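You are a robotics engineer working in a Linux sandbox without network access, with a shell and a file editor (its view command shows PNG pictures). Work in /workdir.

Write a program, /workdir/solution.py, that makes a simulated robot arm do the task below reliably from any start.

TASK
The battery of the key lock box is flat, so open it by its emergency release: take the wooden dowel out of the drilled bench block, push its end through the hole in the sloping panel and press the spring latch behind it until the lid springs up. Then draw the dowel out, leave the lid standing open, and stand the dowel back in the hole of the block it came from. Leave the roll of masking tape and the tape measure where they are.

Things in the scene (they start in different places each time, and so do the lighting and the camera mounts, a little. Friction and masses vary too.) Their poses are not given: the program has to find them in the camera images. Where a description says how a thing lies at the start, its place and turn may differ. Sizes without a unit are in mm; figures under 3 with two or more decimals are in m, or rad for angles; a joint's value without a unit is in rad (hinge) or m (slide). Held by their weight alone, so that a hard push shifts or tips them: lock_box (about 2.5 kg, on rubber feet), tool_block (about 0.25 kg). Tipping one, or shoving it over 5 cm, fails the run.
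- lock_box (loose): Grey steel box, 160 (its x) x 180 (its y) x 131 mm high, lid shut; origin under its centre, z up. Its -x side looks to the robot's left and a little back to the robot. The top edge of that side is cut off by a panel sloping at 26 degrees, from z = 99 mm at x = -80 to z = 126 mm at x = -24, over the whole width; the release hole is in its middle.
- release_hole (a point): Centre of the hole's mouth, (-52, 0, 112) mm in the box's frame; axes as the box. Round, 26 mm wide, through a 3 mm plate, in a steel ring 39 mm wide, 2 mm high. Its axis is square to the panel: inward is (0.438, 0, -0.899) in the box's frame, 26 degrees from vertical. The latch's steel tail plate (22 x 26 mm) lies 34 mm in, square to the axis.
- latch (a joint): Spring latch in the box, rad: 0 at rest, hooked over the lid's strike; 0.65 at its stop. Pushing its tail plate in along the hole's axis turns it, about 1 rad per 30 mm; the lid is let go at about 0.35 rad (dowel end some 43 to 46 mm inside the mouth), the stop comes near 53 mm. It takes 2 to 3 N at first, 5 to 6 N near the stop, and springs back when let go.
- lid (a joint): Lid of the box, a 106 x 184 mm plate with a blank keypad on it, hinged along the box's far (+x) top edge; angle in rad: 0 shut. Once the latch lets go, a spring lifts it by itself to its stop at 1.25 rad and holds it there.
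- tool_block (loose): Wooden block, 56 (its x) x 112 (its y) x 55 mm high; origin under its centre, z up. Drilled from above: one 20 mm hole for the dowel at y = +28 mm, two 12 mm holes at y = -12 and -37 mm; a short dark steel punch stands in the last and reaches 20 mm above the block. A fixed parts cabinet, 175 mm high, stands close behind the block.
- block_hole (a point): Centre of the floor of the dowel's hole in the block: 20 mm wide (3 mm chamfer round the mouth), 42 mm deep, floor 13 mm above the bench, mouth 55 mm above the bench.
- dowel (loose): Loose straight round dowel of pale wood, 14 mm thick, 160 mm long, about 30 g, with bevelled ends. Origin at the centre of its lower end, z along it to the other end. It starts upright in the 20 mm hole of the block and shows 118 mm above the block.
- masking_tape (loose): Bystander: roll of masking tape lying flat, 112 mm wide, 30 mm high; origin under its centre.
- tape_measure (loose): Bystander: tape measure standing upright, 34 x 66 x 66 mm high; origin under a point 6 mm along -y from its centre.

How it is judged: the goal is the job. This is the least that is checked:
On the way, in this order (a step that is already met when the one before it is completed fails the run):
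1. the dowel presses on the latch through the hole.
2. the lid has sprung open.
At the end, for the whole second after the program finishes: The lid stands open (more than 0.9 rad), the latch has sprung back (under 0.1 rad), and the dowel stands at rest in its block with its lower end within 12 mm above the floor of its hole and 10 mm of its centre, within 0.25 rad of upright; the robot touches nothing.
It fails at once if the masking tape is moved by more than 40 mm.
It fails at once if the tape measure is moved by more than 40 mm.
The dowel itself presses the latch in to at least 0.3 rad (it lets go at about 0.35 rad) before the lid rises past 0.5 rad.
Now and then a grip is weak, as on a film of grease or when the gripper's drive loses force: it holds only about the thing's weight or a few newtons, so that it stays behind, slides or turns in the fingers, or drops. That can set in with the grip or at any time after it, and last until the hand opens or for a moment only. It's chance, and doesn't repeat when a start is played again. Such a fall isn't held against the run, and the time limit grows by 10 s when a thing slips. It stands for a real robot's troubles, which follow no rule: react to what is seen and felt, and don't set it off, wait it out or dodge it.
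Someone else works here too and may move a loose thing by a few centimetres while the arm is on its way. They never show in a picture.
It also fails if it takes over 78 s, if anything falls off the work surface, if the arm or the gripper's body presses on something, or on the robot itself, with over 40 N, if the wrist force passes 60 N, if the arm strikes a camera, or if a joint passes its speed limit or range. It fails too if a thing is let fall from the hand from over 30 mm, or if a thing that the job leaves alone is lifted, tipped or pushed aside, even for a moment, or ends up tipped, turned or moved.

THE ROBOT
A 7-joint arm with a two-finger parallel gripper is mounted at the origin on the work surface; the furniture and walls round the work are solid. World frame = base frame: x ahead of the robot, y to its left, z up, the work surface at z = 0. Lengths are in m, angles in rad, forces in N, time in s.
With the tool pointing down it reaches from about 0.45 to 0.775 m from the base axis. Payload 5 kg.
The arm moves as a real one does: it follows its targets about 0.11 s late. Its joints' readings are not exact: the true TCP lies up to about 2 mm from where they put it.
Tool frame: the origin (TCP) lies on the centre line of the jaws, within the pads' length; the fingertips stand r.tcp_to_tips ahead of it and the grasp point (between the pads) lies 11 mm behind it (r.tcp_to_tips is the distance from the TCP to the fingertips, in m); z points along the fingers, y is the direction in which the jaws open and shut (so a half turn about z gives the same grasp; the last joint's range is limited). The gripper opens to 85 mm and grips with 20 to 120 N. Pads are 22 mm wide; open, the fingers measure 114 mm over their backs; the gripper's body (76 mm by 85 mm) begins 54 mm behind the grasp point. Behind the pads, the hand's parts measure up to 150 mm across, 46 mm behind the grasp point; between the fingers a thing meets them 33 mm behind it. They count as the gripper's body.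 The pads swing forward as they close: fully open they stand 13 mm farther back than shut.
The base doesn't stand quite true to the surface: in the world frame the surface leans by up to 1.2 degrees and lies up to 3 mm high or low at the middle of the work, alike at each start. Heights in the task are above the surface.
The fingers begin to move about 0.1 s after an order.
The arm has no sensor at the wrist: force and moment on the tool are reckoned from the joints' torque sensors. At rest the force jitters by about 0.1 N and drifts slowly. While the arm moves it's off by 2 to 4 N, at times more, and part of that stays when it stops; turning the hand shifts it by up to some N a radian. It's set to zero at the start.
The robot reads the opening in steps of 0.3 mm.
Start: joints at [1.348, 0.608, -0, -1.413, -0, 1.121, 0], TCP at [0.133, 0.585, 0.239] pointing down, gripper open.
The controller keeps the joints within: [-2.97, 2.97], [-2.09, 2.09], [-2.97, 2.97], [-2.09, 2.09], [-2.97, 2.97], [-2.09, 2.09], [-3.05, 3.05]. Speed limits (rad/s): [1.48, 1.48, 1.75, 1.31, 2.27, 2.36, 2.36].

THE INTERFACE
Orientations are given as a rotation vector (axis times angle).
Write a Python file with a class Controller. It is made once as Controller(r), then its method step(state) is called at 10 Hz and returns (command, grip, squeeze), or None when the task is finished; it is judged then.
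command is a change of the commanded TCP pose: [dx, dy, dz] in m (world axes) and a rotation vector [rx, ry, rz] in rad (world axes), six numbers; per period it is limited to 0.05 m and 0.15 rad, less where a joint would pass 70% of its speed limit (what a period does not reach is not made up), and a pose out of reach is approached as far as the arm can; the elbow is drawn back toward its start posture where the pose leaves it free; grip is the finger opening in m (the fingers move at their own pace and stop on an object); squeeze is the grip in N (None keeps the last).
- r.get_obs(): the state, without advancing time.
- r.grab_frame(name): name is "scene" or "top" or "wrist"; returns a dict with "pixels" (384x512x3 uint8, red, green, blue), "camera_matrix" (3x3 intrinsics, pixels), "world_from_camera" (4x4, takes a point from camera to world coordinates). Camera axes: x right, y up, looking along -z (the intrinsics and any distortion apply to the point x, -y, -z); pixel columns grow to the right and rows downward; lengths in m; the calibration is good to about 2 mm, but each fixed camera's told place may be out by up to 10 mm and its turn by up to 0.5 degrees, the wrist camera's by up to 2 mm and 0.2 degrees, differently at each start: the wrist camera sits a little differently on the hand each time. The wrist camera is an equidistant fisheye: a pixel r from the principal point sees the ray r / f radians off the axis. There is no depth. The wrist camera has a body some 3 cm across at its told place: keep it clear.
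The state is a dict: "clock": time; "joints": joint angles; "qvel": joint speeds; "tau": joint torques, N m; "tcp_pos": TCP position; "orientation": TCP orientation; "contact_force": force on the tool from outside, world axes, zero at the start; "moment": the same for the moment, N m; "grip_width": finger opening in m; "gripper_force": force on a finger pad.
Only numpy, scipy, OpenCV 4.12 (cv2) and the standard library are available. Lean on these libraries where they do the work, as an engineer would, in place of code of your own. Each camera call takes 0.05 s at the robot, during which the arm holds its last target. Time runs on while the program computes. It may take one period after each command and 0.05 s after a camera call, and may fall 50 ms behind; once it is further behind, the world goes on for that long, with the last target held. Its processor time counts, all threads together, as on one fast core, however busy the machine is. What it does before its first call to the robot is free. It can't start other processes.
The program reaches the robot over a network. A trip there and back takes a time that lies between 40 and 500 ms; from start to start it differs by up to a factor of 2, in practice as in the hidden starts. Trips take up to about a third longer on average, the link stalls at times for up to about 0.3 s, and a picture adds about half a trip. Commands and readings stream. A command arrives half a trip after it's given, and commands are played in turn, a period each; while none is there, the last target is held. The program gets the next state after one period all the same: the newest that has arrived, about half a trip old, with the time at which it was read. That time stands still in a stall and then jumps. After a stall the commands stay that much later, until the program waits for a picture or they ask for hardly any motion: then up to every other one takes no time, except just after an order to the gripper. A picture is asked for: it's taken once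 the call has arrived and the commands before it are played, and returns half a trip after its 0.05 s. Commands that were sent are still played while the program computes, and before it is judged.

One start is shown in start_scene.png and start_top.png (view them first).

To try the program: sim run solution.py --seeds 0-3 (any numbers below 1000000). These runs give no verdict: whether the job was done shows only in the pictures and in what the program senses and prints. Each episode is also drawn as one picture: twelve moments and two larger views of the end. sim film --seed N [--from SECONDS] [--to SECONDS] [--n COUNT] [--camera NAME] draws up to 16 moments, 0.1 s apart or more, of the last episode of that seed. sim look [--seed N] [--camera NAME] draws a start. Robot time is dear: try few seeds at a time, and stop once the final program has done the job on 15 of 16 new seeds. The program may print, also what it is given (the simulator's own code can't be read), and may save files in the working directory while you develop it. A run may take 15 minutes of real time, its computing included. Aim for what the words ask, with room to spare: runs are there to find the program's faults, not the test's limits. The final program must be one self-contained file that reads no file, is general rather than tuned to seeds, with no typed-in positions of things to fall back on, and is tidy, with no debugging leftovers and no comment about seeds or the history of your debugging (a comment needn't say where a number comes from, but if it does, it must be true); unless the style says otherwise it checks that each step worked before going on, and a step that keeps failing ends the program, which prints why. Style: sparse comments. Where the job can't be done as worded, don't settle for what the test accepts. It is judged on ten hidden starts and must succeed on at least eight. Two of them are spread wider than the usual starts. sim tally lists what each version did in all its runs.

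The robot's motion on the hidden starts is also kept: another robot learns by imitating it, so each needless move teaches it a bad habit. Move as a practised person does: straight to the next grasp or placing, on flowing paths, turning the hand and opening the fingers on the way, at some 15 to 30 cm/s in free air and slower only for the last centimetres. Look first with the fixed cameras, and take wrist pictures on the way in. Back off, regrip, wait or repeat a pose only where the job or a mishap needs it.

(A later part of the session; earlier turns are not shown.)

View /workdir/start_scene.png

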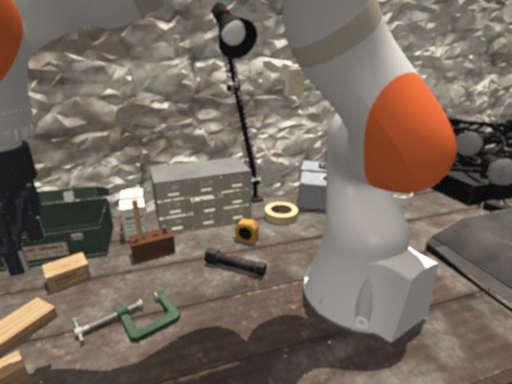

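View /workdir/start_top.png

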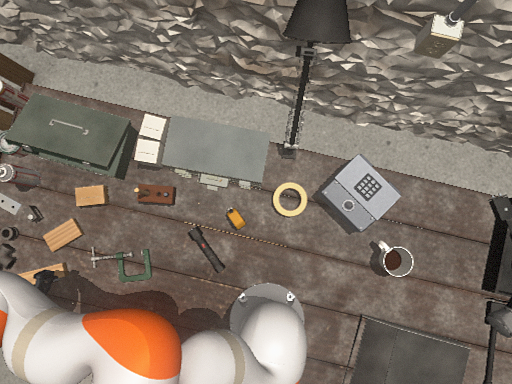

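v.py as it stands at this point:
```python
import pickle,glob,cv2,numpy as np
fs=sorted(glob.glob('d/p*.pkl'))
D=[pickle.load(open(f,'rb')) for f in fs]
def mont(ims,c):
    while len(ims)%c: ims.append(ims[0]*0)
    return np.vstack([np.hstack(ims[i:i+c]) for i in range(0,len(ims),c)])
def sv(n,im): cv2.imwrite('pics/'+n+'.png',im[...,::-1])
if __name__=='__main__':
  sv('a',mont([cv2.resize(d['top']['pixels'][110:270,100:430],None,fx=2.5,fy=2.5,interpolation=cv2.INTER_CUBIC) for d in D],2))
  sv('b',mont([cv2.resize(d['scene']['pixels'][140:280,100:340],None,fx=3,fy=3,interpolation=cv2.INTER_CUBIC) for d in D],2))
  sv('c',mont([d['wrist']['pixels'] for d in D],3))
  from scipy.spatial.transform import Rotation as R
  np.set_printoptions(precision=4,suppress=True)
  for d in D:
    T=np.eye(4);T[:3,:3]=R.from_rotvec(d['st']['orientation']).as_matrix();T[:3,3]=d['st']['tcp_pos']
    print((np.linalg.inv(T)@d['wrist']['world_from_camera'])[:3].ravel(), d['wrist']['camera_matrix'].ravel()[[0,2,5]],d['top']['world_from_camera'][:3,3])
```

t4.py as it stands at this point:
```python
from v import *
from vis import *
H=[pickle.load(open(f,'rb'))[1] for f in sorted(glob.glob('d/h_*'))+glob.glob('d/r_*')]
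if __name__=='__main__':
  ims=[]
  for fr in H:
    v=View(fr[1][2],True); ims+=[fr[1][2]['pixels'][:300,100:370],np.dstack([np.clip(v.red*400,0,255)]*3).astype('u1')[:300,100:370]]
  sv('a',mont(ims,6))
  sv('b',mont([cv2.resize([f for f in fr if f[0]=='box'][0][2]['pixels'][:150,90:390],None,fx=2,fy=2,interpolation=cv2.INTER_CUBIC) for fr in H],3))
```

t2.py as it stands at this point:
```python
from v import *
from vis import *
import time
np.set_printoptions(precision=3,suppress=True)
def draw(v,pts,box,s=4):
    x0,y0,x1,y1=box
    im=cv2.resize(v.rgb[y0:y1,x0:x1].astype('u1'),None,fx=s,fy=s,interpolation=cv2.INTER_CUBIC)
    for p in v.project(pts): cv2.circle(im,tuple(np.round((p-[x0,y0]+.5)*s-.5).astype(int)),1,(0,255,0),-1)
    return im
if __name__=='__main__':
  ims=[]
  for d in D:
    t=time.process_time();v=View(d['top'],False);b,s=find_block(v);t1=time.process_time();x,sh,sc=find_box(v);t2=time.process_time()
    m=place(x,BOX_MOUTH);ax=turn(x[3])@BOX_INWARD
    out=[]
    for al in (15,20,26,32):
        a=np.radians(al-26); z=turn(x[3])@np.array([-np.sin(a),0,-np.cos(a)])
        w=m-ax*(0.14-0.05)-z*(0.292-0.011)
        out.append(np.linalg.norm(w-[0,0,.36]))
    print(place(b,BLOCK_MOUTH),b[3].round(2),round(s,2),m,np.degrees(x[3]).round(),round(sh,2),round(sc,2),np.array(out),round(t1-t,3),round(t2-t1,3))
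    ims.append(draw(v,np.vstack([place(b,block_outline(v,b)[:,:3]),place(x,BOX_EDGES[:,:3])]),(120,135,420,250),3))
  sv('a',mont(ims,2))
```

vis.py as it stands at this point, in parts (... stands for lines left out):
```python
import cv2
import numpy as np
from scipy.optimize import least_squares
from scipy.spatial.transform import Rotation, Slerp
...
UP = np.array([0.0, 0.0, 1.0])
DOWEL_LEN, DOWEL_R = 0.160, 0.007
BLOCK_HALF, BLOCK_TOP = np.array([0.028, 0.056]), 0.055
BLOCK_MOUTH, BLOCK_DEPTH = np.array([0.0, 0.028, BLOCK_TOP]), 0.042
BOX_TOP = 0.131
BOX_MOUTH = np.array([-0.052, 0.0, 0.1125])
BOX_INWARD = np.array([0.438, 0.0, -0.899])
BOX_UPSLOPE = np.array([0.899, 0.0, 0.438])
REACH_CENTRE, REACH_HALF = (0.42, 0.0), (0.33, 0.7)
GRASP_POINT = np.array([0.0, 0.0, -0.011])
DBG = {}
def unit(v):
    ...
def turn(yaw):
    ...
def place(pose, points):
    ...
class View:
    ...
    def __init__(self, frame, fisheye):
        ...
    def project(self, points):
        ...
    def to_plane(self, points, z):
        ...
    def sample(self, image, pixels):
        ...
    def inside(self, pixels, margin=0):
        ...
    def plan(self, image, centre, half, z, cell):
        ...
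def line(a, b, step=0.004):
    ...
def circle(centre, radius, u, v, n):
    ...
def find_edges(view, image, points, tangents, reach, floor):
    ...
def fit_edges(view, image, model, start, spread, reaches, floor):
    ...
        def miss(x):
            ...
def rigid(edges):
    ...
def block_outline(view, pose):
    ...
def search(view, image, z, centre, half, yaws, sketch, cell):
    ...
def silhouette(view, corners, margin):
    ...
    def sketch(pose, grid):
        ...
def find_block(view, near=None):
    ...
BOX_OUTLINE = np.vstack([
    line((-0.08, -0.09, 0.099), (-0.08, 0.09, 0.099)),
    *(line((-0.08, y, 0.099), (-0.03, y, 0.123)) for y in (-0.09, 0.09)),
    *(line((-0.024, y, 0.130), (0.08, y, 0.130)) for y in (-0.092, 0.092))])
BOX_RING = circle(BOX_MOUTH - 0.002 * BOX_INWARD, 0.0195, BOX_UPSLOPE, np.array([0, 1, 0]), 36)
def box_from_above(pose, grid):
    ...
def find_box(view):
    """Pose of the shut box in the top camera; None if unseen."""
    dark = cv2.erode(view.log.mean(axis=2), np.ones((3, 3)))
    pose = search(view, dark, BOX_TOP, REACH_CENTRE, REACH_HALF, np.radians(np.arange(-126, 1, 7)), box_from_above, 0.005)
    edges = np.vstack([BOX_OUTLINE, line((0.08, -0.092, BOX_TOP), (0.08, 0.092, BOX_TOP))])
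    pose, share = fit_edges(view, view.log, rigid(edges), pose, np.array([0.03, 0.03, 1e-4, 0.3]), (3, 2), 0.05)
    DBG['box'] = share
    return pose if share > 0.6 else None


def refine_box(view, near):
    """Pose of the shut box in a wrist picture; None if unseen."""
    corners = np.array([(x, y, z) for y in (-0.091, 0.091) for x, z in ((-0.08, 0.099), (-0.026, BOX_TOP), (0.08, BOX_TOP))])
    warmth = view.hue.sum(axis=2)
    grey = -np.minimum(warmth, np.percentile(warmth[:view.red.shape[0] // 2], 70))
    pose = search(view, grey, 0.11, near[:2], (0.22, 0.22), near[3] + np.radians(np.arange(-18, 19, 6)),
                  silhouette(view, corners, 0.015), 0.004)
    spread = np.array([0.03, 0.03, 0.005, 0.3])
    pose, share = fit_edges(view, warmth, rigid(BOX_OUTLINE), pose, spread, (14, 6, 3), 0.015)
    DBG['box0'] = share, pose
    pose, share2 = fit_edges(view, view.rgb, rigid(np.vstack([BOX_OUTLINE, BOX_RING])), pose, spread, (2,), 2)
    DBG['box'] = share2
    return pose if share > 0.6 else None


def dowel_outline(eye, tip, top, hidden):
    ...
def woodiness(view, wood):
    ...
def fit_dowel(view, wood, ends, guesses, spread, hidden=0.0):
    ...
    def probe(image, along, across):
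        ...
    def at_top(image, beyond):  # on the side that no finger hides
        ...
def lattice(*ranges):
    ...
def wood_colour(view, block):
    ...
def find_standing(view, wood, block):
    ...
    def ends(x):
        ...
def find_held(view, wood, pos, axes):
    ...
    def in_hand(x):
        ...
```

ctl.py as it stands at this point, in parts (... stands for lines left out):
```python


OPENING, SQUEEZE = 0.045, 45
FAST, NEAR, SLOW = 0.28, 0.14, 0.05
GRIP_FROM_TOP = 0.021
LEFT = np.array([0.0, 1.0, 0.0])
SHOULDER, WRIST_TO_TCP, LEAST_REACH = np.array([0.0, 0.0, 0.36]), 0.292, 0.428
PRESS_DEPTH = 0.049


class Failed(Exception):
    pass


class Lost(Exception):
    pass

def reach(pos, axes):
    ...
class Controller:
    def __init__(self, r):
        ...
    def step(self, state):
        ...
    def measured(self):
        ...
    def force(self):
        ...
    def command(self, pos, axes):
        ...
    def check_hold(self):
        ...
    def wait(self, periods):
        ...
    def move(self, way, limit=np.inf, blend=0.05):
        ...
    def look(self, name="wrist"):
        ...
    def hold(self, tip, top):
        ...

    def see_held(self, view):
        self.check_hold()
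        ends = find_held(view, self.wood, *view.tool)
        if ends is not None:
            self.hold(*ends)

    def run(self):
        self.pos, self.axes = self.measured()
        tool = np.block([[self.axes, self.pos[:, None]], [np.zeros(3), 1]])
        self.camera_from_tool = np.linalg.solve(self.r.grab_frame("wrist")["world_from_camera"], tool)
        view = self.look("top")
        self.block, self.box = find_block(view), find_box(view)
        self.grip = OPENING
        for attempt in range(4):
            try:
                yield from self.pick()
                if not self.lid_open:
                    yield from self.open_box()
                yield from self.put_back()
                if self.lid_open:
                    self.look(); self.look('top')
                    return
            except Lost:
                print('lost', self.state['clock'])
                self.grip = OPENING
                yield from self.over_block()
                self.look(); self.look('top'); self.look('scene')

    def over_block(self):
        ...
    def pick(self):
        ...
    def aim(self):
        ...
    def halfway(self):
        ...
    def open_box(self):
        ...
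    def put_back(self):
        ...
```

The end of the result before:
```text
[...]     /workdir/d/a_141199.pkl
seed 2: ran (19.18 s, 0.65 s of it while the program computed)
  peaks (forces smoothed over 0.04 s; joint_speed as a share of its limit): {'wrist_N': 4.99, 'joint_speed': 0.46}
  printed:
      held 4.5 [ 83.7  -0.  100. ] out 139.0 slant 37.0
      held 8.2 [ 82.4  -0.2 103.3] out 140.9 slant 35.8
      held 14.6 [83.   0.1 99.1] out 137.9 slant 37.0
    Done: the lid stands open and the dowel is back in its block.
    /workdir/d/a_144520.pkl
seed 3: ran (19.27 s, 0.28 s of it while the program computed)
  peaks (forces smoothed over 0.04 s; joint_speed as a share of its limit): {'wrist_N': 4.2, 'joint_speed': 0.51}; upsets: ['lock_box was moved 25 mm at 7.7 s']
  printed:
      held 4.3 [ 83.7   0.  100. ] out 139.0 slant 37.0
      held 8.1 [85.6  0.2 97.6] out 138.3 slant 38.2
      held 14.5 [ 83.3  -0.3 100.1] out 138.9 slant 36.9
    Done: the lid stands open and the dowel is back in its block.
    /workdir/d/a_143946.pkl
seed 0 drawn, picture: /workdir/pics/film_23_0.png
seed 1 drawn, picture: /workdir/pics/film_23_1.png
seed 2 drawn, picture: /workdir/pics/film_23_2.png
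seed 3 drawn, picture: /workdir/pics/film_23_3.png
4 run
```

```bash
cd /workdir; cat > t7.py <<'E'
from v import *
import sys
np.set_printoptions(precision=1,suppress=True,linewidth=200)
from scipy.spatial.transform import Rotation as R
ims=[]
for n in sys.argv[1:]:
    log,fr,dbg=pickle.load(open(n,'rb'))
    ims+=[f[1]['pixels'] for f in fr[3:]][:5][1::2]+[fr[-1][1]['pixels']]
    m,w,tip=dbg['press'];o=[]
    for st,p,a,t,g in log:
        q=st['tcp_pos']+R.from_rotvec(st['orientation']).apply(tip)-m
        if np.linalg.norm(q)<.07 and q@w>0.015: o.append('%.1f:%.1f'%(q@w*1e3,-st['contact_force']@w))
    print(n,' '.join(o))
sv('a',mont(ims,3))
E
python3 t7.py d/a_*
```

View /workdir/pics/a.png

```text
d/a_141199.pkl 17.6:3.7 21.7:4.3 25.0:4.2 30.1:5.1 33.5:4.3 35.9:5.9 39.0:7.1 41.6:7.0 44.3:6.9 46.3:7.7 48.9:8.3 48.9:8.1 48.9:8.1 47.6:5.9 43.3:4.4 34.0:1.7 23.6:1.4
d/a_141970.pkl 20.8:-6.8 26.9:-5.9 30.0:-6.1 32.8:-5.0 35.4:-1.6 38.7:-1.0 41.6:0.1 44.0:-0.5 47.1:0.2 48.9:0.2 48.8:0.0 48.9:-0.0 48.0:-1.8 43.8:-4.4 33.9:-6.5 22.4:-8.3
d/a_143946.pkl 17.7:-2.0 22.3:-2.5 26.7:-1.3 29.8:-1.9 32.8:-1.5 35.7:0.9 38.7:2.2 42.4:2.3 44.6:2.8 47.0:2.4 48.9:2.0 48.9:2.0 48.4:0.9 45.3:-1.4 43.1:-1.8 26.3:-4.6
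d/a_144520.pkl 17.1:0.9 21.3:0.7 26.7:1.5 29.9:2.1 32.5:1.8 36.0:-0.0 38.1:3.2 41.6:2.9 44.3:3.9 46.9:4.1 48.5:4.1 48.9:3.9 48.8:3.1 47.1:1.4 41.4:1.7 31.6:-0.9 19.7:-0.8
```

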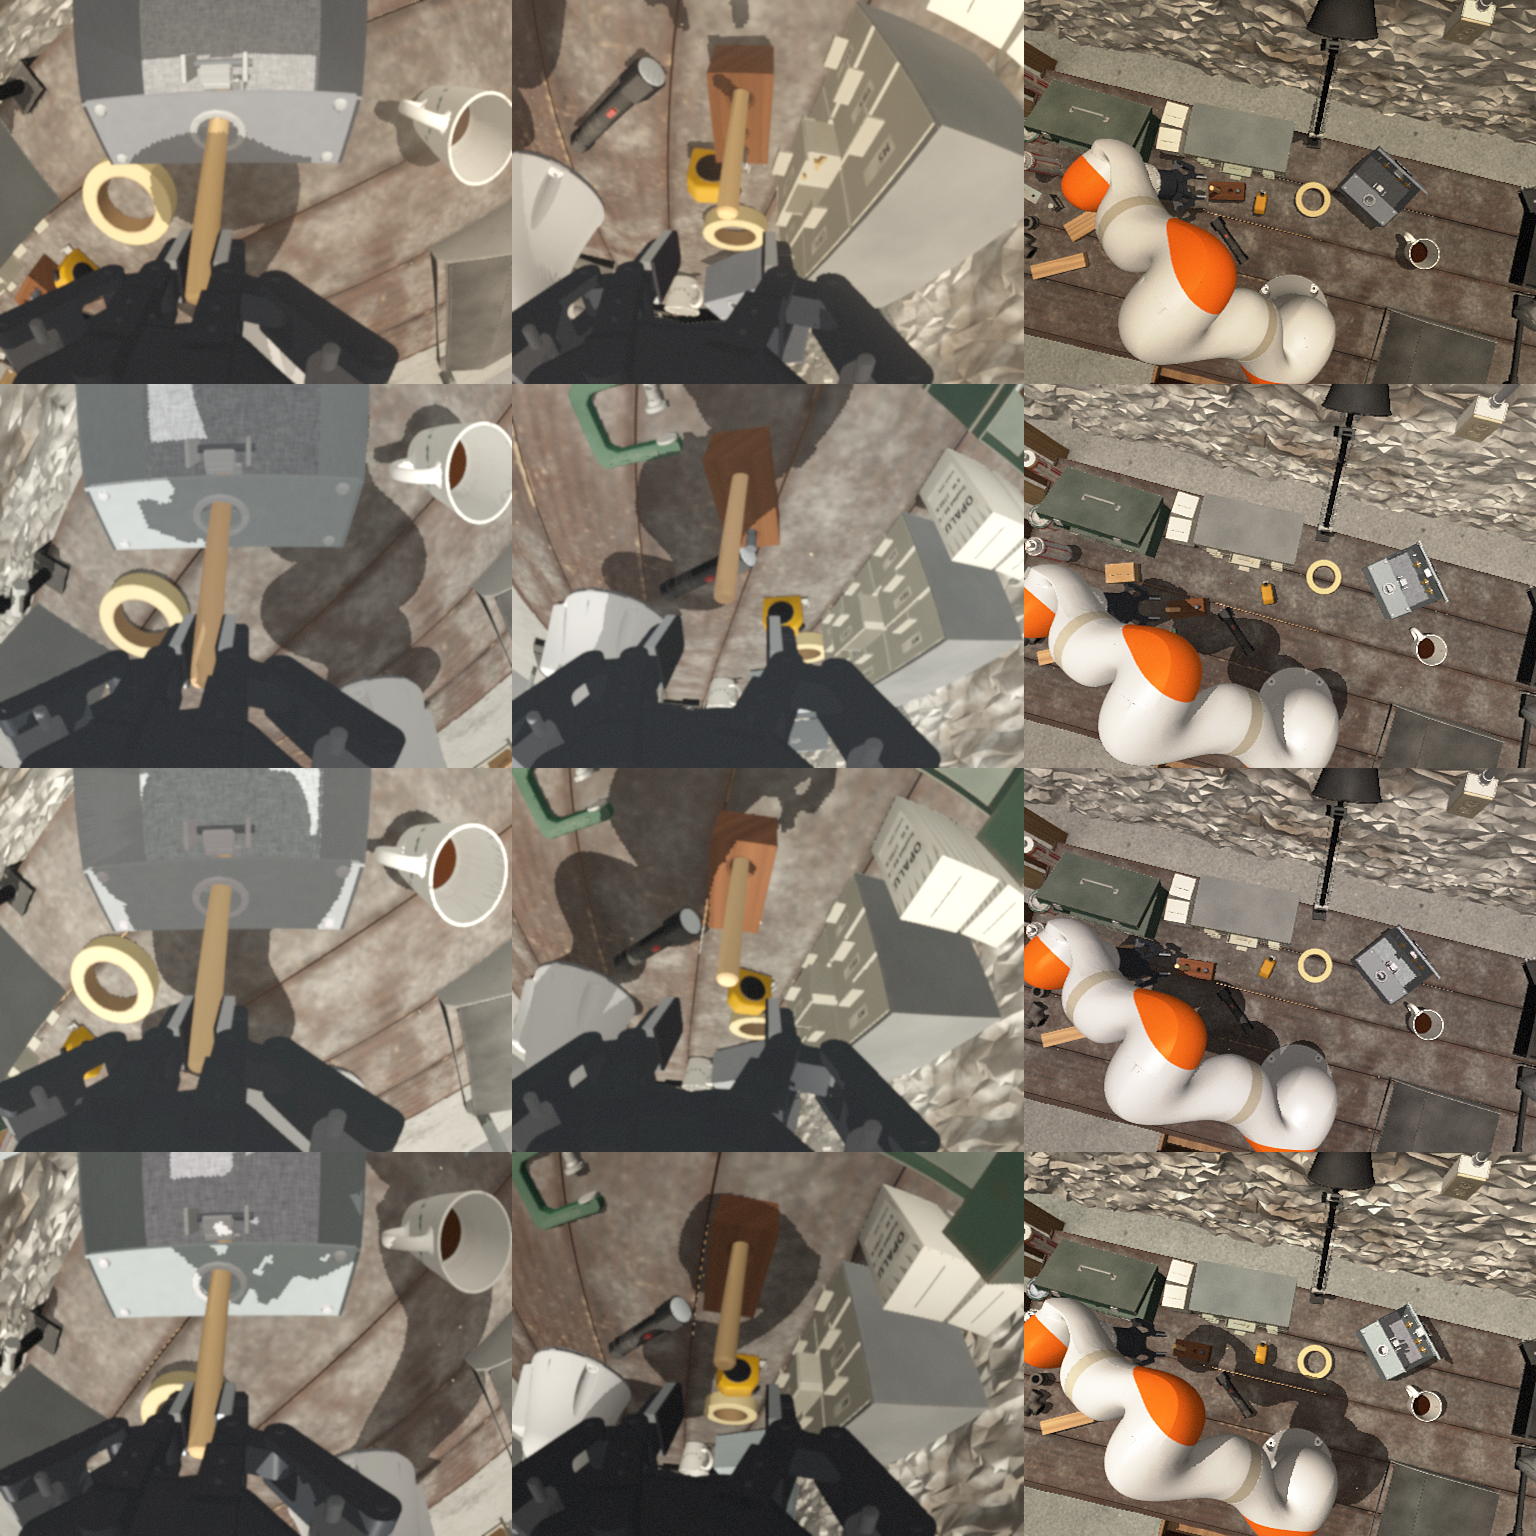

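```bash
cd /workdir; cat >> vis.py <<'E'


def keypad_shown(view, box):
    """Whether the keypad's dark rim is seen where it lies with the lid shut."""
    y, x = np.linspace(-0.025, 0.025, 14), np.linspace(0.002, 0.03, 8)
    rim = np.array([(-0.001, v, -1, 0) for v in y] + [(u, 0.028 * s, 0, s) for u in x for s in (-1, 1)])
    steps = np.arange(-0.003, 0.0121, 0.0015)[:, None]
    flat = rim[:, None, :2] + steps * rim[:, None, 2:]
    pixels = view.project(place(box, np.dstack([flat, np.full(flat.shape[:2], BOX_TOP + 0.002)])))
    bright = view.sample(view.log.mean(axis=2), pixels)
    contrast = (np.median(bright[:, -3:], axis=1) - bright[:, :6].min(axis=1))[view.inside(pixels).all(axis=1)]
    DBG['key'] = len(contrast), np.percentile(contrast, [10, 25, 50]) if len(contrast) else 0
    return len(contrast) == 0 or np.mean(contrast > 0.35) > 0.7
E
cat > t8.py <<'E'
from t4 import *
np.set_printoptions(precision=2,suppress=True)
ims=[]
def rec(v,x):
    X,Y=np.meshgrid(np.arange(.07,-.04,-.0004),np.arange(.06,-.06,-.0004),indexing='ij')
    im=v.sample(v.rgb,v.project(place(x,np.dstack([X,Y,X*0+.133])))).astype('u1')
    im[::25,::5]=(0,255,0);im[::5,::25]=(0,255,0);ims.append(im)
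for fr in H:
    v=View(fr[0][2],False);x=find_box(v);print('top shut',keypad_shown(v,x),DBG['key'],end=' ')
    v=View([f for f in fr if f[0]=='box'][0][2],True);x=refine_box(v,x);print('wrist shut',keypad_shown(v,x),DBG['key']);rec(v,x)
for n in glob.glob('d/a_*'):
    log,fr,dbg=pickle.load(open(n,'rb'))
    v=View(fr[4][1],True);print('wrist open',keypad_shown(v,fr[4][3]['box']),DBG['key'],end=' ');rec(v,fr[4][3]['box'])
    v=View(fr[-1][1],False);print('top open',keypad_shown(v,fr[2][3]['box']),DBG['key'])
sv('a',mont(ims,5))
E
python3 t8.py
```

View /workdir/pics/a.png

```text
top shut True (30, array([0.95, 1.06, 1.15])) wrist shut True (0, 0)
top shut True (30, array([0.81, 0.9 , 1.01])) wrist shut True (16, array([0.73, 0.74, 0.75]))
top shut True (30, array([0.8 , 0.86, 1.02])) wrist shut True (0, 0)
top shut True (30, array([1.01, 1.07, 1.17])) wrist shut True (11, array([1.03, 1.06, 1.06]))
top shut True (30, array([0.71, 0.81, 0.96])) wrist shut True (16, array([0.88, 0.9 , 0.93]))
top shut True (30, array([0.69, 0.76, 0.91])) wrist shut True (0, 0)
top shut True (30, array([0.67, 0.75, 0.82])) wrist shut True (30, array([0.83, 0.85, 0.88]))
top shut True (30, array([0.7, 0.8, 0.9])) wrist shut True (16, array([0.8 , 0.8 , 0.82]))
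top shut True (30, array([0.98, 1.06, 1.21])) wrist shut True (16, array([0.56, 0.61, 0.99]))
wrist open False (29, array([-0.01,  0.02,  0.06])) top open False (30, array([0.01, 0.03, 0.16]))
wrist open False (30, array([-0.  ,  0.  ,  0.03])) top open False (30, array([-0.02,  0.02,  0.05]))
wrist open False (29, array([-0.  ,  0.  ,  0.05])) top open False (30, array([-0.  ,  0.01,  0.04]))
wrist open False (30, array([-0.53, -0.39,  0.03])) top open False (30, array([0.  , 0.02, 0.03]))
```

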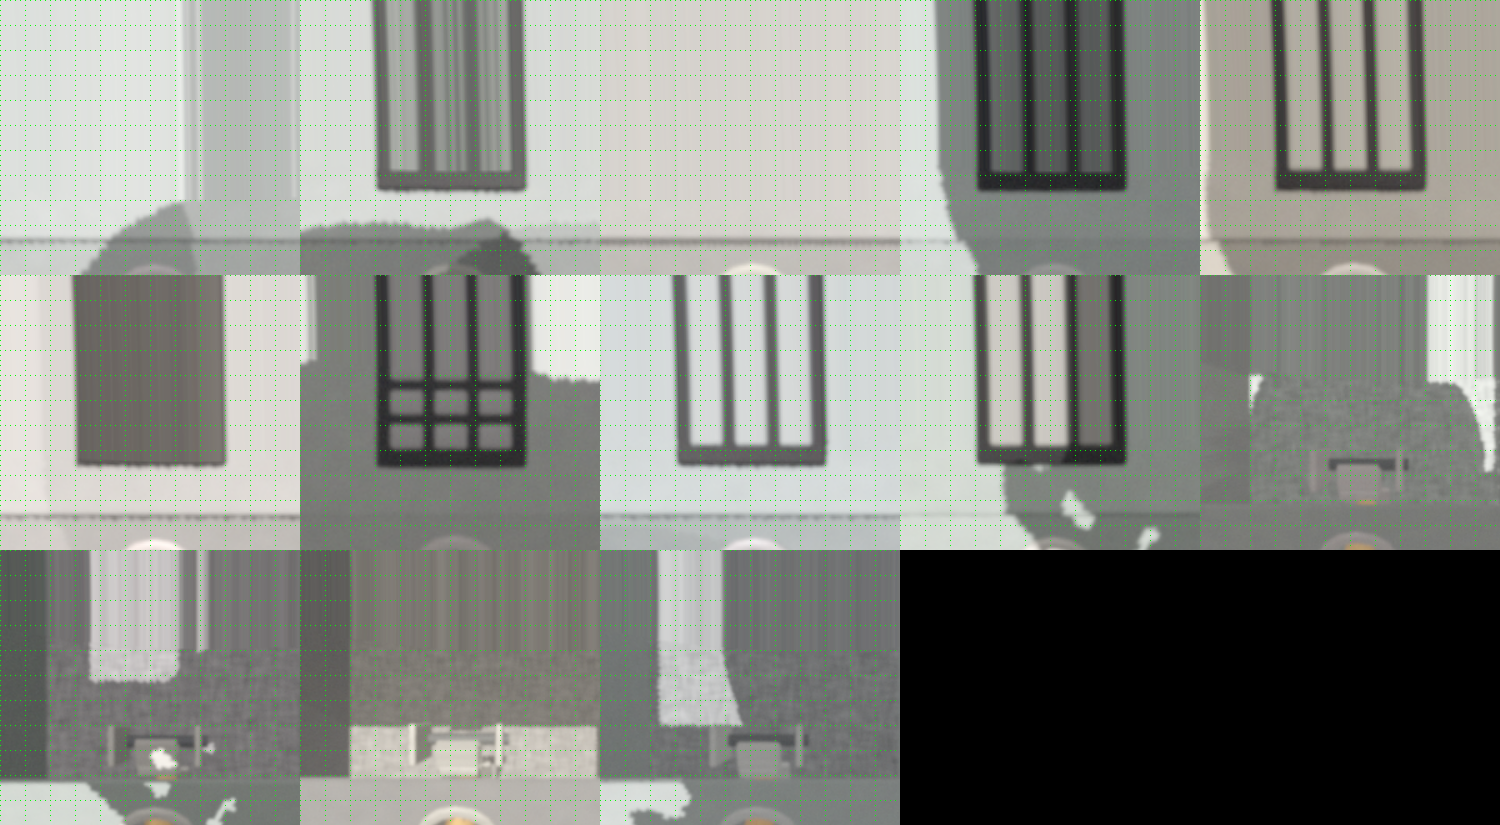

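```bash
cd /workdir; python3 - <<'E'
s=open('vis.py').read()
s=s.replace("(-0.001, v, -1, 0)","(-0.0025, v, -1, 0)").replace("0.028 * s","0.0275 * s")
s=s.replace("""    DBG['box'] = share
    return pose if share > 0.6 else None""","""    DBG['box'] = share
    return pose if share > 0.5 and keypad_shown(view, pose) else None""")
s=s.replace("    DBG['box'] = share2\n    return pose if share > 0.6","    DBG['box'] = share2\n    return pose if max(share, share2) > 0.55")
open('vis.py','w').write(s)
s=open('ctl.py').read()
s=s[:s.index("    def run(self):")]
s=s.replace("SQUEEZE = 0.045, 45","SQUEEZE = 0.045, 35").replace("0.14, 0.05","0.14, 0.04")
s+='''    def settle(self):
        """Wait for the arm to stand still, and go on from where it stands."""
        for _ in range(15):
            before = self.state
            yield from self.wait(1)
            if self.state["clock"] > before["clock"] and np.linalg.norm(self.measured()[0] - before["tcp_pos"]) < 3e-4:
                break
        self.pos, self.axes = self.measured()

    def arrive(self):
        """A wrist picture at the end of a move."""
        view = self.look()
        if np.linalg.norm(self.measured()[0] - self.pos) > 0.003:
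            yield from self.settle()
        return view

    def rise(self, distance, direction=UP):
        lead = GRASP_POINT if self.tip is None else self.tip
        yield from self.move([(self.pos + self.axes @ lead + distance * direction, self.axes, NEAR)])

    def run(self):
        self.pos, self.axes = self.measured()
        tool = np.block([[self.axes, self.pos[:, None]], [np.zeros(3), 1]])
        self.camera_from_tool = np.linalg.solve(self.r.grab_frame("wrist")["world_from_camera"], tool)
        for _ in range(TRIES):
            view = self.look("top")
            self.block, self.box = find_block(view), find_box(view)
            if self.block is not None and self.box is not None:
                break
        else:
            raise Failed("the top camera does not show the block and the box")
        self.grip = OPENING
        for _ in range(2 * TRIES):
            try:
                yield from self.over_block()
                ends = yield from self.see_standing()
                if ends is None:
                    self.look("top"); self.look("scene")
                    raise Failed("no dowel")
                if self.lid_open:
                    self.lid_open = find_box(self.look("top")) is None
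                    if self.lid_open:
                        return
                if (yield from self.pick(*ends)):
                    yield from self.put_back((yield from self.open_box()))
            except Lost:
                print("The dowel slipped out of the fingers.")
                self.grip = OPENING
        raise Failed("the job is not done after repeated attempts")

    def over_block(self):
        top = place(self.block, BLOCK_MOUTH) + UP * (DOWEL_LEN - BLOCK_DEPTH)
        yield from self.move([(top + 0.045 * UP + 0.025 * LEFT, hand_axes(-UP, LEFT, SLANT), FAST)])

    def see_block(self):
        for _ in range(TRIES):
            view = yield from self.arrive()
            block = find_block(view, self.block)
            if block is not None:
                self.block = block
                return view
            yield from self.rise(0.03)
        raise Failed("the wrist camera does not show the block")

    def see_standing(self):
        view = yield from self.see_block()
        if self.wood is None:
            self.wood = wood_colour(view, self.block)
        return find_standing(view, self.wood, self.block)

    def close(self, tip, top):
        """Shut the fingers on the dowel; False, with the fingers open again, if they do not grip it."""
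        self.grip = 0.0
        for _ in range(20):
            yield from self.wait(1)
            width = self.state["grip_width"]
            if width < 0.008:
                break
            if width < 0.018 and self.state["gripper_force"] > SQUEEZE / 2:
                self.hold((tip - self.pos) @ self.axes, (top - self.pos) @ self.axes)
                return True
        print("No firm grip on the dowel.")
        self.grip = OPENING
        yield from self.wait(3)
        return False

    def pick(self, tip, top):
        down = unit(tip - top)
        axes, grasp = hand_axes(down, LEFT, SLANT), top + GRIP_FROM_TOP * down
        way = [(grasp - 0.04 * down + 0.012 * LEFT, axes, NEAR), (grasp, axes, 0.1)]
        return (yield from self.move(way, BUMP)) and (yield from self.close(tip, top))

    def aim(self):
        """The release hole's mouth, the way in and the hand's axes: a little steeper if the elbow needs it."""
        inward, upslope = (turn(self.box[3]) @ v for v in (BOX_INWARD, BOX_UPSLOPE))
        for steeper in np.radians(np.arange(0, 11)):
            way_in = np.cos(steeper) * inward - np.sin(steeper) * upslope
            mouth = place(self.box, BOX_MOUTH) + 0.015 * (inward - way_in / np.cos(steeper))
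            axes = hand_axes(way_in, upslope, self.slant)
            if reach(mouth + PRESS_DEPTH * way_in - axes @ self.tip, axes) > LEAST_REACH:
                break
        return mouth, way_in, axes

    def halfway(self):
        point = (place(self.block, BLOCK_MOUTH) + place(self.box, BOX_MOUTH)) / 2 + 0.065 * UP
        heading = turn((np.pi / 2 + self.box[3]) / 2)[:, 0]
        return point, hand_axes(unit(turn(self.box[3]) @ BOX_INWARD - UP), heading, self.slant), FAST

    def open_box(self):
        """Carry the dowel to the box and press the latch; returns the waypoints that lead clear of the box."""
        tip = self.pos + self.axes @ self.tip
        up = -self.axes @ [np.sin(self.slant), 0, np.cos(self.slant)]
        mouth, way_in, axes = self.aim()
        yield from self.move([(tip + 0.05 * up, self.axes, NEAR), (tip + 0.115 * up, self.axes, FAST),
                              self.halfway(), (mouth - 0.03 * way_in, axes, FAST)])
        for _ in range(TRIES):
            view = yield from self.arrive()
            slant = self.slant
            self.see_held(view)
            box = refine_box(view, self.box)
            if box is None:
                yield from self.rise(0.03)
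                continue
            self.box = box
            if abs(self.slant - SLANT) > 0.2:
                print("The dowel has turned in the fingers; taking it back for a new grip.")
                return []
            mouth, way_in, axes = self.aim()
            if abs(self.slant - slant) > 0.07:
                yield from self.move([(mouth - 0.03 * way_in, axes, NEAR)])
            elif (yield from self.press(mouth, way_in, axes)):
                return [(mouth, axes, NEAR), (mouth - 0.05 * way_in, axes, FAST)]
            else:
                print("The dowel met something short of the latch.")
                yield from self.move([(mouth - 0.03 * way_in, axes, NEAR)])
        return []

    def press(self, mouth, way_in, axes):
        """Press the latch, and further while the lid stays shut and nothing resists; False on a bump."""
        start = self.force()
        way = [(mouth - 0.012 * way_in, axes, NEAR), (mouth + PRESS_DEPTH * way_in, axes, SLOW)]
        DBG['press'] = mouth, way_in, self.tip
        if not (yield from self.move(way, BUMP)):
            return False
        for extra in range(5):
            if extra:
                yield from self.move([(mouth + (PRESS_DEPTH + 0.005 * extra) * way_in, axes, SLOW)])
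            yield from self.wait(3)
            self.lid_open = not keypad_shown(self.look(), self.box)
            if self.lid_open or np.linalg.norm(self.force() - start) > BUMP:
                break
        return True

    def put_back(self, way_out):
        hole, upright = place(self.block, BLOCK_MOUTH), hand_axes(-UP, LEFT, self.slant)
        yield from self.move([*way_out, self.halfway(), (hole + 0.07 * UP, upright, FAST), (hole + 0.03 * UP, upright, NEAR)])
        yield from self.insert()

    def insert(self):
        for _ in range(TRIES + 1):
            slant = self.slant
            self.see_held((yield from self.see_block()))
            hole, upright = place(self.block, BLOCK_MOUTH), hand_axes(-UP, LEFT, self.slant)
            way = [(hole + 0.01 * UP, upright, NEAR), (hole - (BLOCK_DEPTH - 0.003) * UP, upright, SLOW)]
            if abs(self.slant - slant) < 0.07 and (yield from self.move(way, BUMP)):
                yield from self.wait(1)
                self.grip, self.tip = OPENING, None
                yield from self.wait(3)
                return
            yield from self.move([(hole + 0.03 * UP, upright, NEAR)])
        raise Failed("the dowel does not go into the block")
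'''
s=s.replace("PRESS_DEPTH = 0.049\n","PRESS_DEPTH = 0.049\nBUMP = 14.0\nTRIES = 3\n")
open('ctl.py','w').write(s)
E
(cat vis.py mot.py ctl.py dev.py; echo "TAG='b'") > probe.py; sim run probe.py --seeds 10-19 | grep -v drawn
```

```text
seed 10: ran (19.23 s, 0.47 s of it while the program computed)
  peaks (forces smoothed over 0.04 s; joint_speed as a share of its limit): {'wrist_N': 4.46, 'joint_speed': 0.4}
  printed:
      held 4.2 [ 83.7  -0.  100. ] out 139.0 slant 37.0
      held 7.9 [82.8 -1.6 99.7] out 138.3 slant 36.8
      held 14.4 [82.2 -1.4 98.8] out 137.2 slant 36.9
    Done: the lid stands open and the dowel is back in its block.
    /workdir/d/b_144307.pkl
seed 11: ran (19.32 s, 0.57 s of it while the program computed)
  peaks (forces smoothed over 0.04 s; joint_speed as a share of its limit): {'wrist_N': 4.91, 'joint_speed': 0.48}
  printed:
      held 4.0 [ 83.7  -0.  100. ] out 139.0 slant 37.0
      held 7.9 [ 83.6   0.3 100.1] out 139.1 slant 37.0
      held 14.5 [ 84.    0.6 100.5] out 139.6 slant 37.0
    Done: the lid stands open and the dowel is back in its block.
    /workdir/d/b_141129.pkl
seed 12: ran (19.37 s, 0.39 s of it while the program computed)
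  peaks (forces smoothed over 0.04 s; joint_speed as a share of its limit): {'wrist_N': 4.59, 'joint_speed': 0.38}
  printed:
      held 4.5 [ 83.7  -0.  100. ] out 139.0 slant 37.0
      held 8.0 [83.1 -0.3 98.6] out 137.5 slant 37.1
      held 14.5 [83.  -0.4 98.1] out 137.0 slant 37.2
    Done: the lid stands open and the dowel is back in its block.
    /workdir/d/b_144164.pkl
seed 13: stopped at 9.52 s: the force at the wrist passed 60 N (9.52 s, 0.4 s of it while the program computed)
  peaks (forces smoothed over 0.04 s; joint_speed as a share of its limit): {'wrist_N': 62.07, 'joint_speed': 0.45}; upsets: ['lock_box was moved 32 mm at 8.9 s']
  printed:
      held 4.5 [ 83.7  -0.  100. ] out 139.0 slant 37.0
      held 8.3 [82.6  0.8 99.6] out 138.1 slant 36.7
seed 14: ran (19.92 s, 0.53 s of it while the program computed)
  peaks (forces smoothed over 0.04 s; joint_speed as a share of its limit): {'wrist_N': 4.71, 'joint_speed': 0.52}
  printed:
      held 4.2 [ 83.7  -0.  100. ] out 139.0 slant 37.0
      held 8.1 [83.1  0.2 99. ] out 137.8 slant 37.1
      held 14.9 [83.4  0.2 99.3] out 138.3 slant 37.1
    Done: the lid stands open and the dowel is back in its block.
    /workdir/d/b_141177.pkl
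seed 15: stopped at 4.32 s: the arm or the gripper's body pressed on something with over 40 N (gripper body on dowel_c0) (4.32 s, 0.18 s of it while the program computed)
  peaks (forces smoothed over 0.04 s; joint_speed as a share of its limit): {'wrist_N': 1.6, 'joint_speed': 0.6}
seed 16: stopped at 9.22 s: the force at the wrist passed 60 N (9.22 s, 0.33 s of it while the program computed)
  peaks (forces smoothed over 0.04 s; joint_speed as a share of its limit): {'wrist_N': 60.5, 'joint_speed': 0.49}; upsets: ['lock_box was moved 20 mm at 8.6 s']
  printed:
      held 4.2 [ 83.7   0.  100. ] out 139.0 slant 37.0
      held 7.9 [ 83.2  -0.2 101.3] out 139.8 slant 36.6
seed 17: ran (19.39 s, 0.42 s of it while the program computed)
  peaks (forces smoothed over 0.04 s; joint_speed as a share of its limit): {'wrist_N': 3.95, 'joint_speed': 0.47}
  printed:
      held 4.3 [ 83.7   0.  100. ] out 139.0 slant 37.0
      held 7.9 [86.6 -0.1 99.6] out 140.5 slant 38.0
      held 14.4 [83.1 -0.4 98.7] out 137.6 slant 37.1
    Done: the lid stands open and the dowel is back in its block.
    /workdir/d/b_140830.pkl
seed 18: ran (19.2 s, 0.55 s of it while the program computed)
  peaks (forces smoothed over 0.04 s; joint_speed as a share of its limit): {'wrist_N': 4.84, 'joint_speed': 0.39}
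  printed:
      held 4.3 [ 83.7  -0.  100. ] out 139.0 slant 37.0
      held 7.9 [83.2  0.4 99.4] out 138.2 slant 37.0
      held 14.4 [83.5  0.3 99.6] out 138.5 slant 37.1
    Done: the lid stands open and the dowel is back in its block.
    /workdir/d/b_143248.pkl
seed 19: ran (19.31 s, 0.38 s of it while the program computed)
  peaks (forces smoothed over 0.04 s; joint_speed as a share of its limit): {'wrist_N': 5.07, 'joint_speed': 0.42}
  printed:
      held 3.9 [ 83.7   0.  100. ] out 139.0 slant 37.0
      held 7.7 [83.2 -1.  99.2] out 138.1 slant 37.1
      held 14.4 [83.6 -1.  99.4] out 138.5 slant 37.1
    Done: the lid stands open and the dowel is back in its block.
    /workdir/d/b_143774.pkl
10 run
```

```bash
cd /workdir; sim film --seed 15 --from 2.4 --to 4.4 --n 8 --camera wrist; sim film --seed 13 --from 8.1 --to 9.6 --n 16 --camera wrist
```

```text
picture: /workdir/pics/part_0_15.png
picture: /workdir/pics/part_1_13.png
```

View /workdir/pics/part_0_15.png

View /workdir/pics/part_1_13.png

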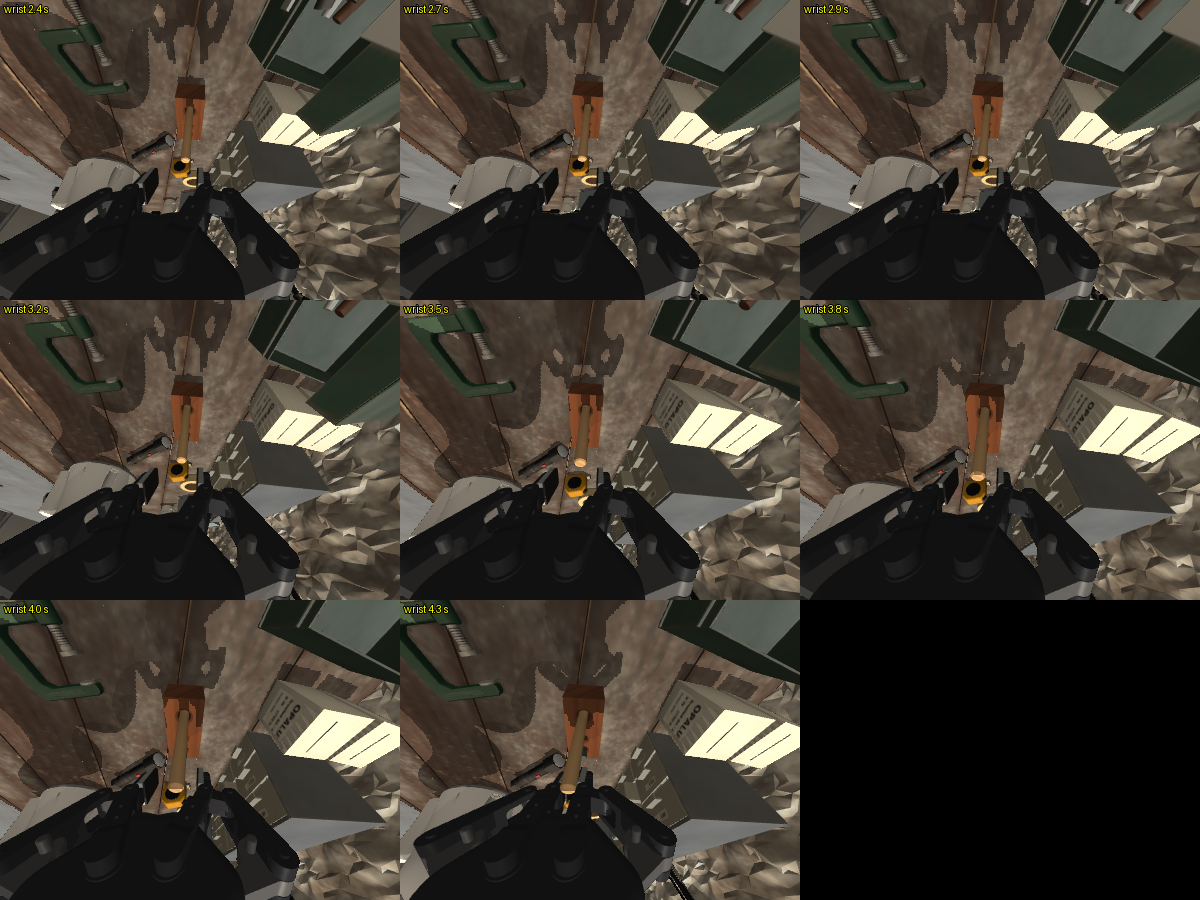

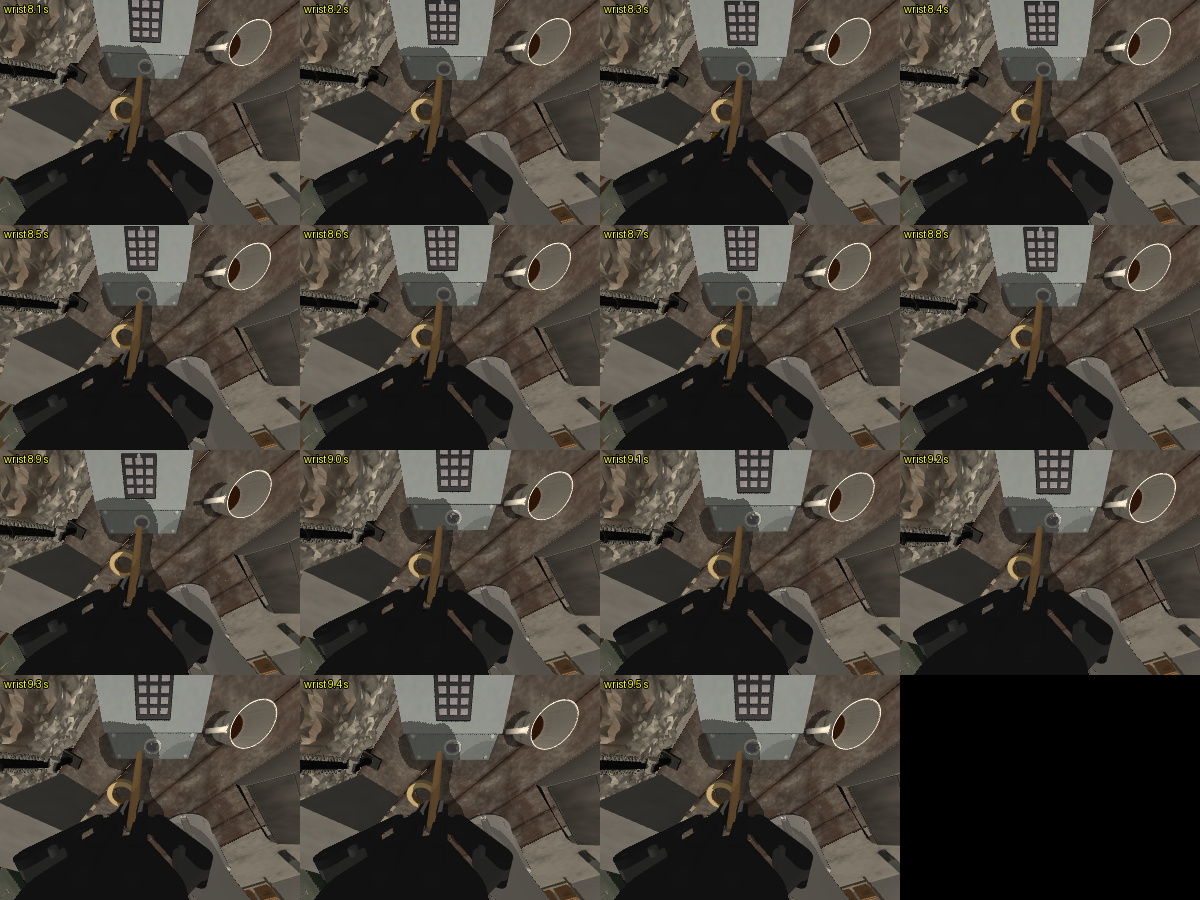

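```bash
cd /workdir; (cat vis.py mot.py; sed 's/^                ends = yield from self.see_standing()/&; print(DBG["dowel"]); return/' ctl.py; cat dev.py; echo "TAG='c'") > probe.py; sim run probe.py --seeds 15 | grep -v drawn
cat > t9.py <<'E'
from t4 import *
from t2 import draw
np.set_printoptions(precision=4,suppress=True,linewidth=200)
def wv(f):
    v=View(f[1],True);T=f[1]['world_from_camera']@f[3]['camera_from_tool'];v.tool=T[:3,3],T[:3,:3];return v
if __name__=='__main__':
  A=[];B=[]
  for n in sorted(glob.glob('d/[abc]_*')):
    log,fr,dbg=pickle.load(open(n,'rb'))
    o=n
    for f in [fr[2]]+([fr[6]] if len(fr)>6 else []):
        v=wv(f);b=find_block(v,f[3]['block']);w=wood_colour(v,b) if f[3]['wood'] is None else f[3]['wood'];e=find_standing(v,w,b);o+=' stand %s %.2f'%(DBG['dowel'][3][:2],DBG['dowel'][2])
        c=v.project(e[1]).astype(int);A.append(draw(v,dowel_outline(v.origin,*e,.055)[0],(c[0]-25,c[1]-25,c[0]+25,c[1]+25),4))
    for f in ([fr[3],fr[5]] if len(fr)>6 else []):
        v=wv(f);e=find_held(v,w,*v.tool);o+=' held %s %.2f'%(e[0]*1e3,DBG['dowel'][2]);p,a=v.tool;pts=dowel_outline(v.origin,*[p+a@q for q in e],0)[0]
        B.append(np.hstack([draw(v,pts,(205,75,245,115),4),draw(v,pts,(175,280,215,320),4)]))
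    print(o)
  sv('a',mont(A,8));sv('b',mont(B,4))
E
python3 t9.py
```

View /workdir/pics/a.png

View /workdir/pics/b.png

```text
seed 15: ran (4.05 s, 0.18 s of it while the program computed)
  peaks (forces smoothed over 0.04 s; joint_speed as a share of its limit): {'wrist_N': 1.27, 'joint_speed': 0.22}
  printed:
    (np.float32(0.9916746), np.float32(1.2913243), np.float64(0.5641025641025641), array([-3.38917640e-02, -1.37065438e-01, -1.18519750e-05,  8.04935450e-06]))
    Done: the lid stands open and the dowel is back in its block.
    /workdir/d/c_141201.pkl
1 run
d/a_141199.pkl stand [-0.0143 -0.0085] 0.85 stand [-0.0108 -0.0043] 1.00 held [83.2635 -1.3716 99.5192] 0.94 held [82.9309 -1.3463 99.1705] 0.96
d/a_141970.pkl stand [-0.0104  0.0043] 1.00 stand [-0.0212  0.0047] 0.85 held [83.1715  0.3432 99.8953] 1.00 held [ 83.4952   0.3374 100.112 ] 1.00
d/a_143946.pkl stand [-0.01   -0.0088] 1.00 stand [-0.0085 -0.003 ] 1.00 held [85.6024  0.1808 97.6004] 0.90 held [ 83.3418  -0.3074 100.0647] 1.00
d/a_144520.pkl stand [-0.0143 -0.0146] 0.97 stand [-0.0163  0.011 ] 1.00 held [ 82.4159  -0.2343 103.3257] 0.86 held [82.9964  0.1185 99.072 ] 0.98
d/b_140830.pkl stand [-0.0154 -0.0133] 1.00 stand [-0.0147  0.0293] 0.85 held [86.6083 -0.1373 99.595 ] 0.86 held [83.0881 -0.3998 98.7011] 0.88
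d/b_141129.pkl stand [-0.0119 -0.    ] 0.90 stand [-0.0087  0.023 ] 1.00 held [ 83.5988   0.2592 100.1468] 0.96 held [ 83.9607   0.5749 100.4992] 0.94
d/b_141177.pkl stand [-0.0106 -0.0038] 0.97 stand [-0.0136 -0.0102] 1.00 held [83.0765  0.2098 99.0005] 0.94 held [83.3845  0.2305 99.3234] 0.98
d/b_143248.pkl stand [-0.0123  0.0044] 1.00 stand [-0.0103  0.0225] 1.00 held [83.2442  0.3563 99.3747] 0.96 held [83.4786  0.3004 99.569 ] 1.00
d/b_143774.pkl stand [-0.015  -0.0096] 0.95 stand [-0.0166 -0.0047] 0.90 held [83.2311 -1.0442 99.1695] 1.00 held [83.6422 -0.9709 99.38  ] 0.92
d/b_144164.pkl stand [-0.0116 -0.0105] 0.97 stand [-0.0253 -0.0016] 0.97 held [83.0666 -0.2974 98.6304] 0.90 held [82.9609 -0.3518 98.0732] 0.88
d/b_144307.pkl stand [-0.0133 -0.005 ] 1.00 stand [-0.015  -0.0142] 1.00 held [82.8179 -1.5772 99.7259] 0.98 held [82.237  -1.3789 98.754 ] 0.74
d/c_141201.pkl stand [-0.0339 -0.1371] 0.56
```

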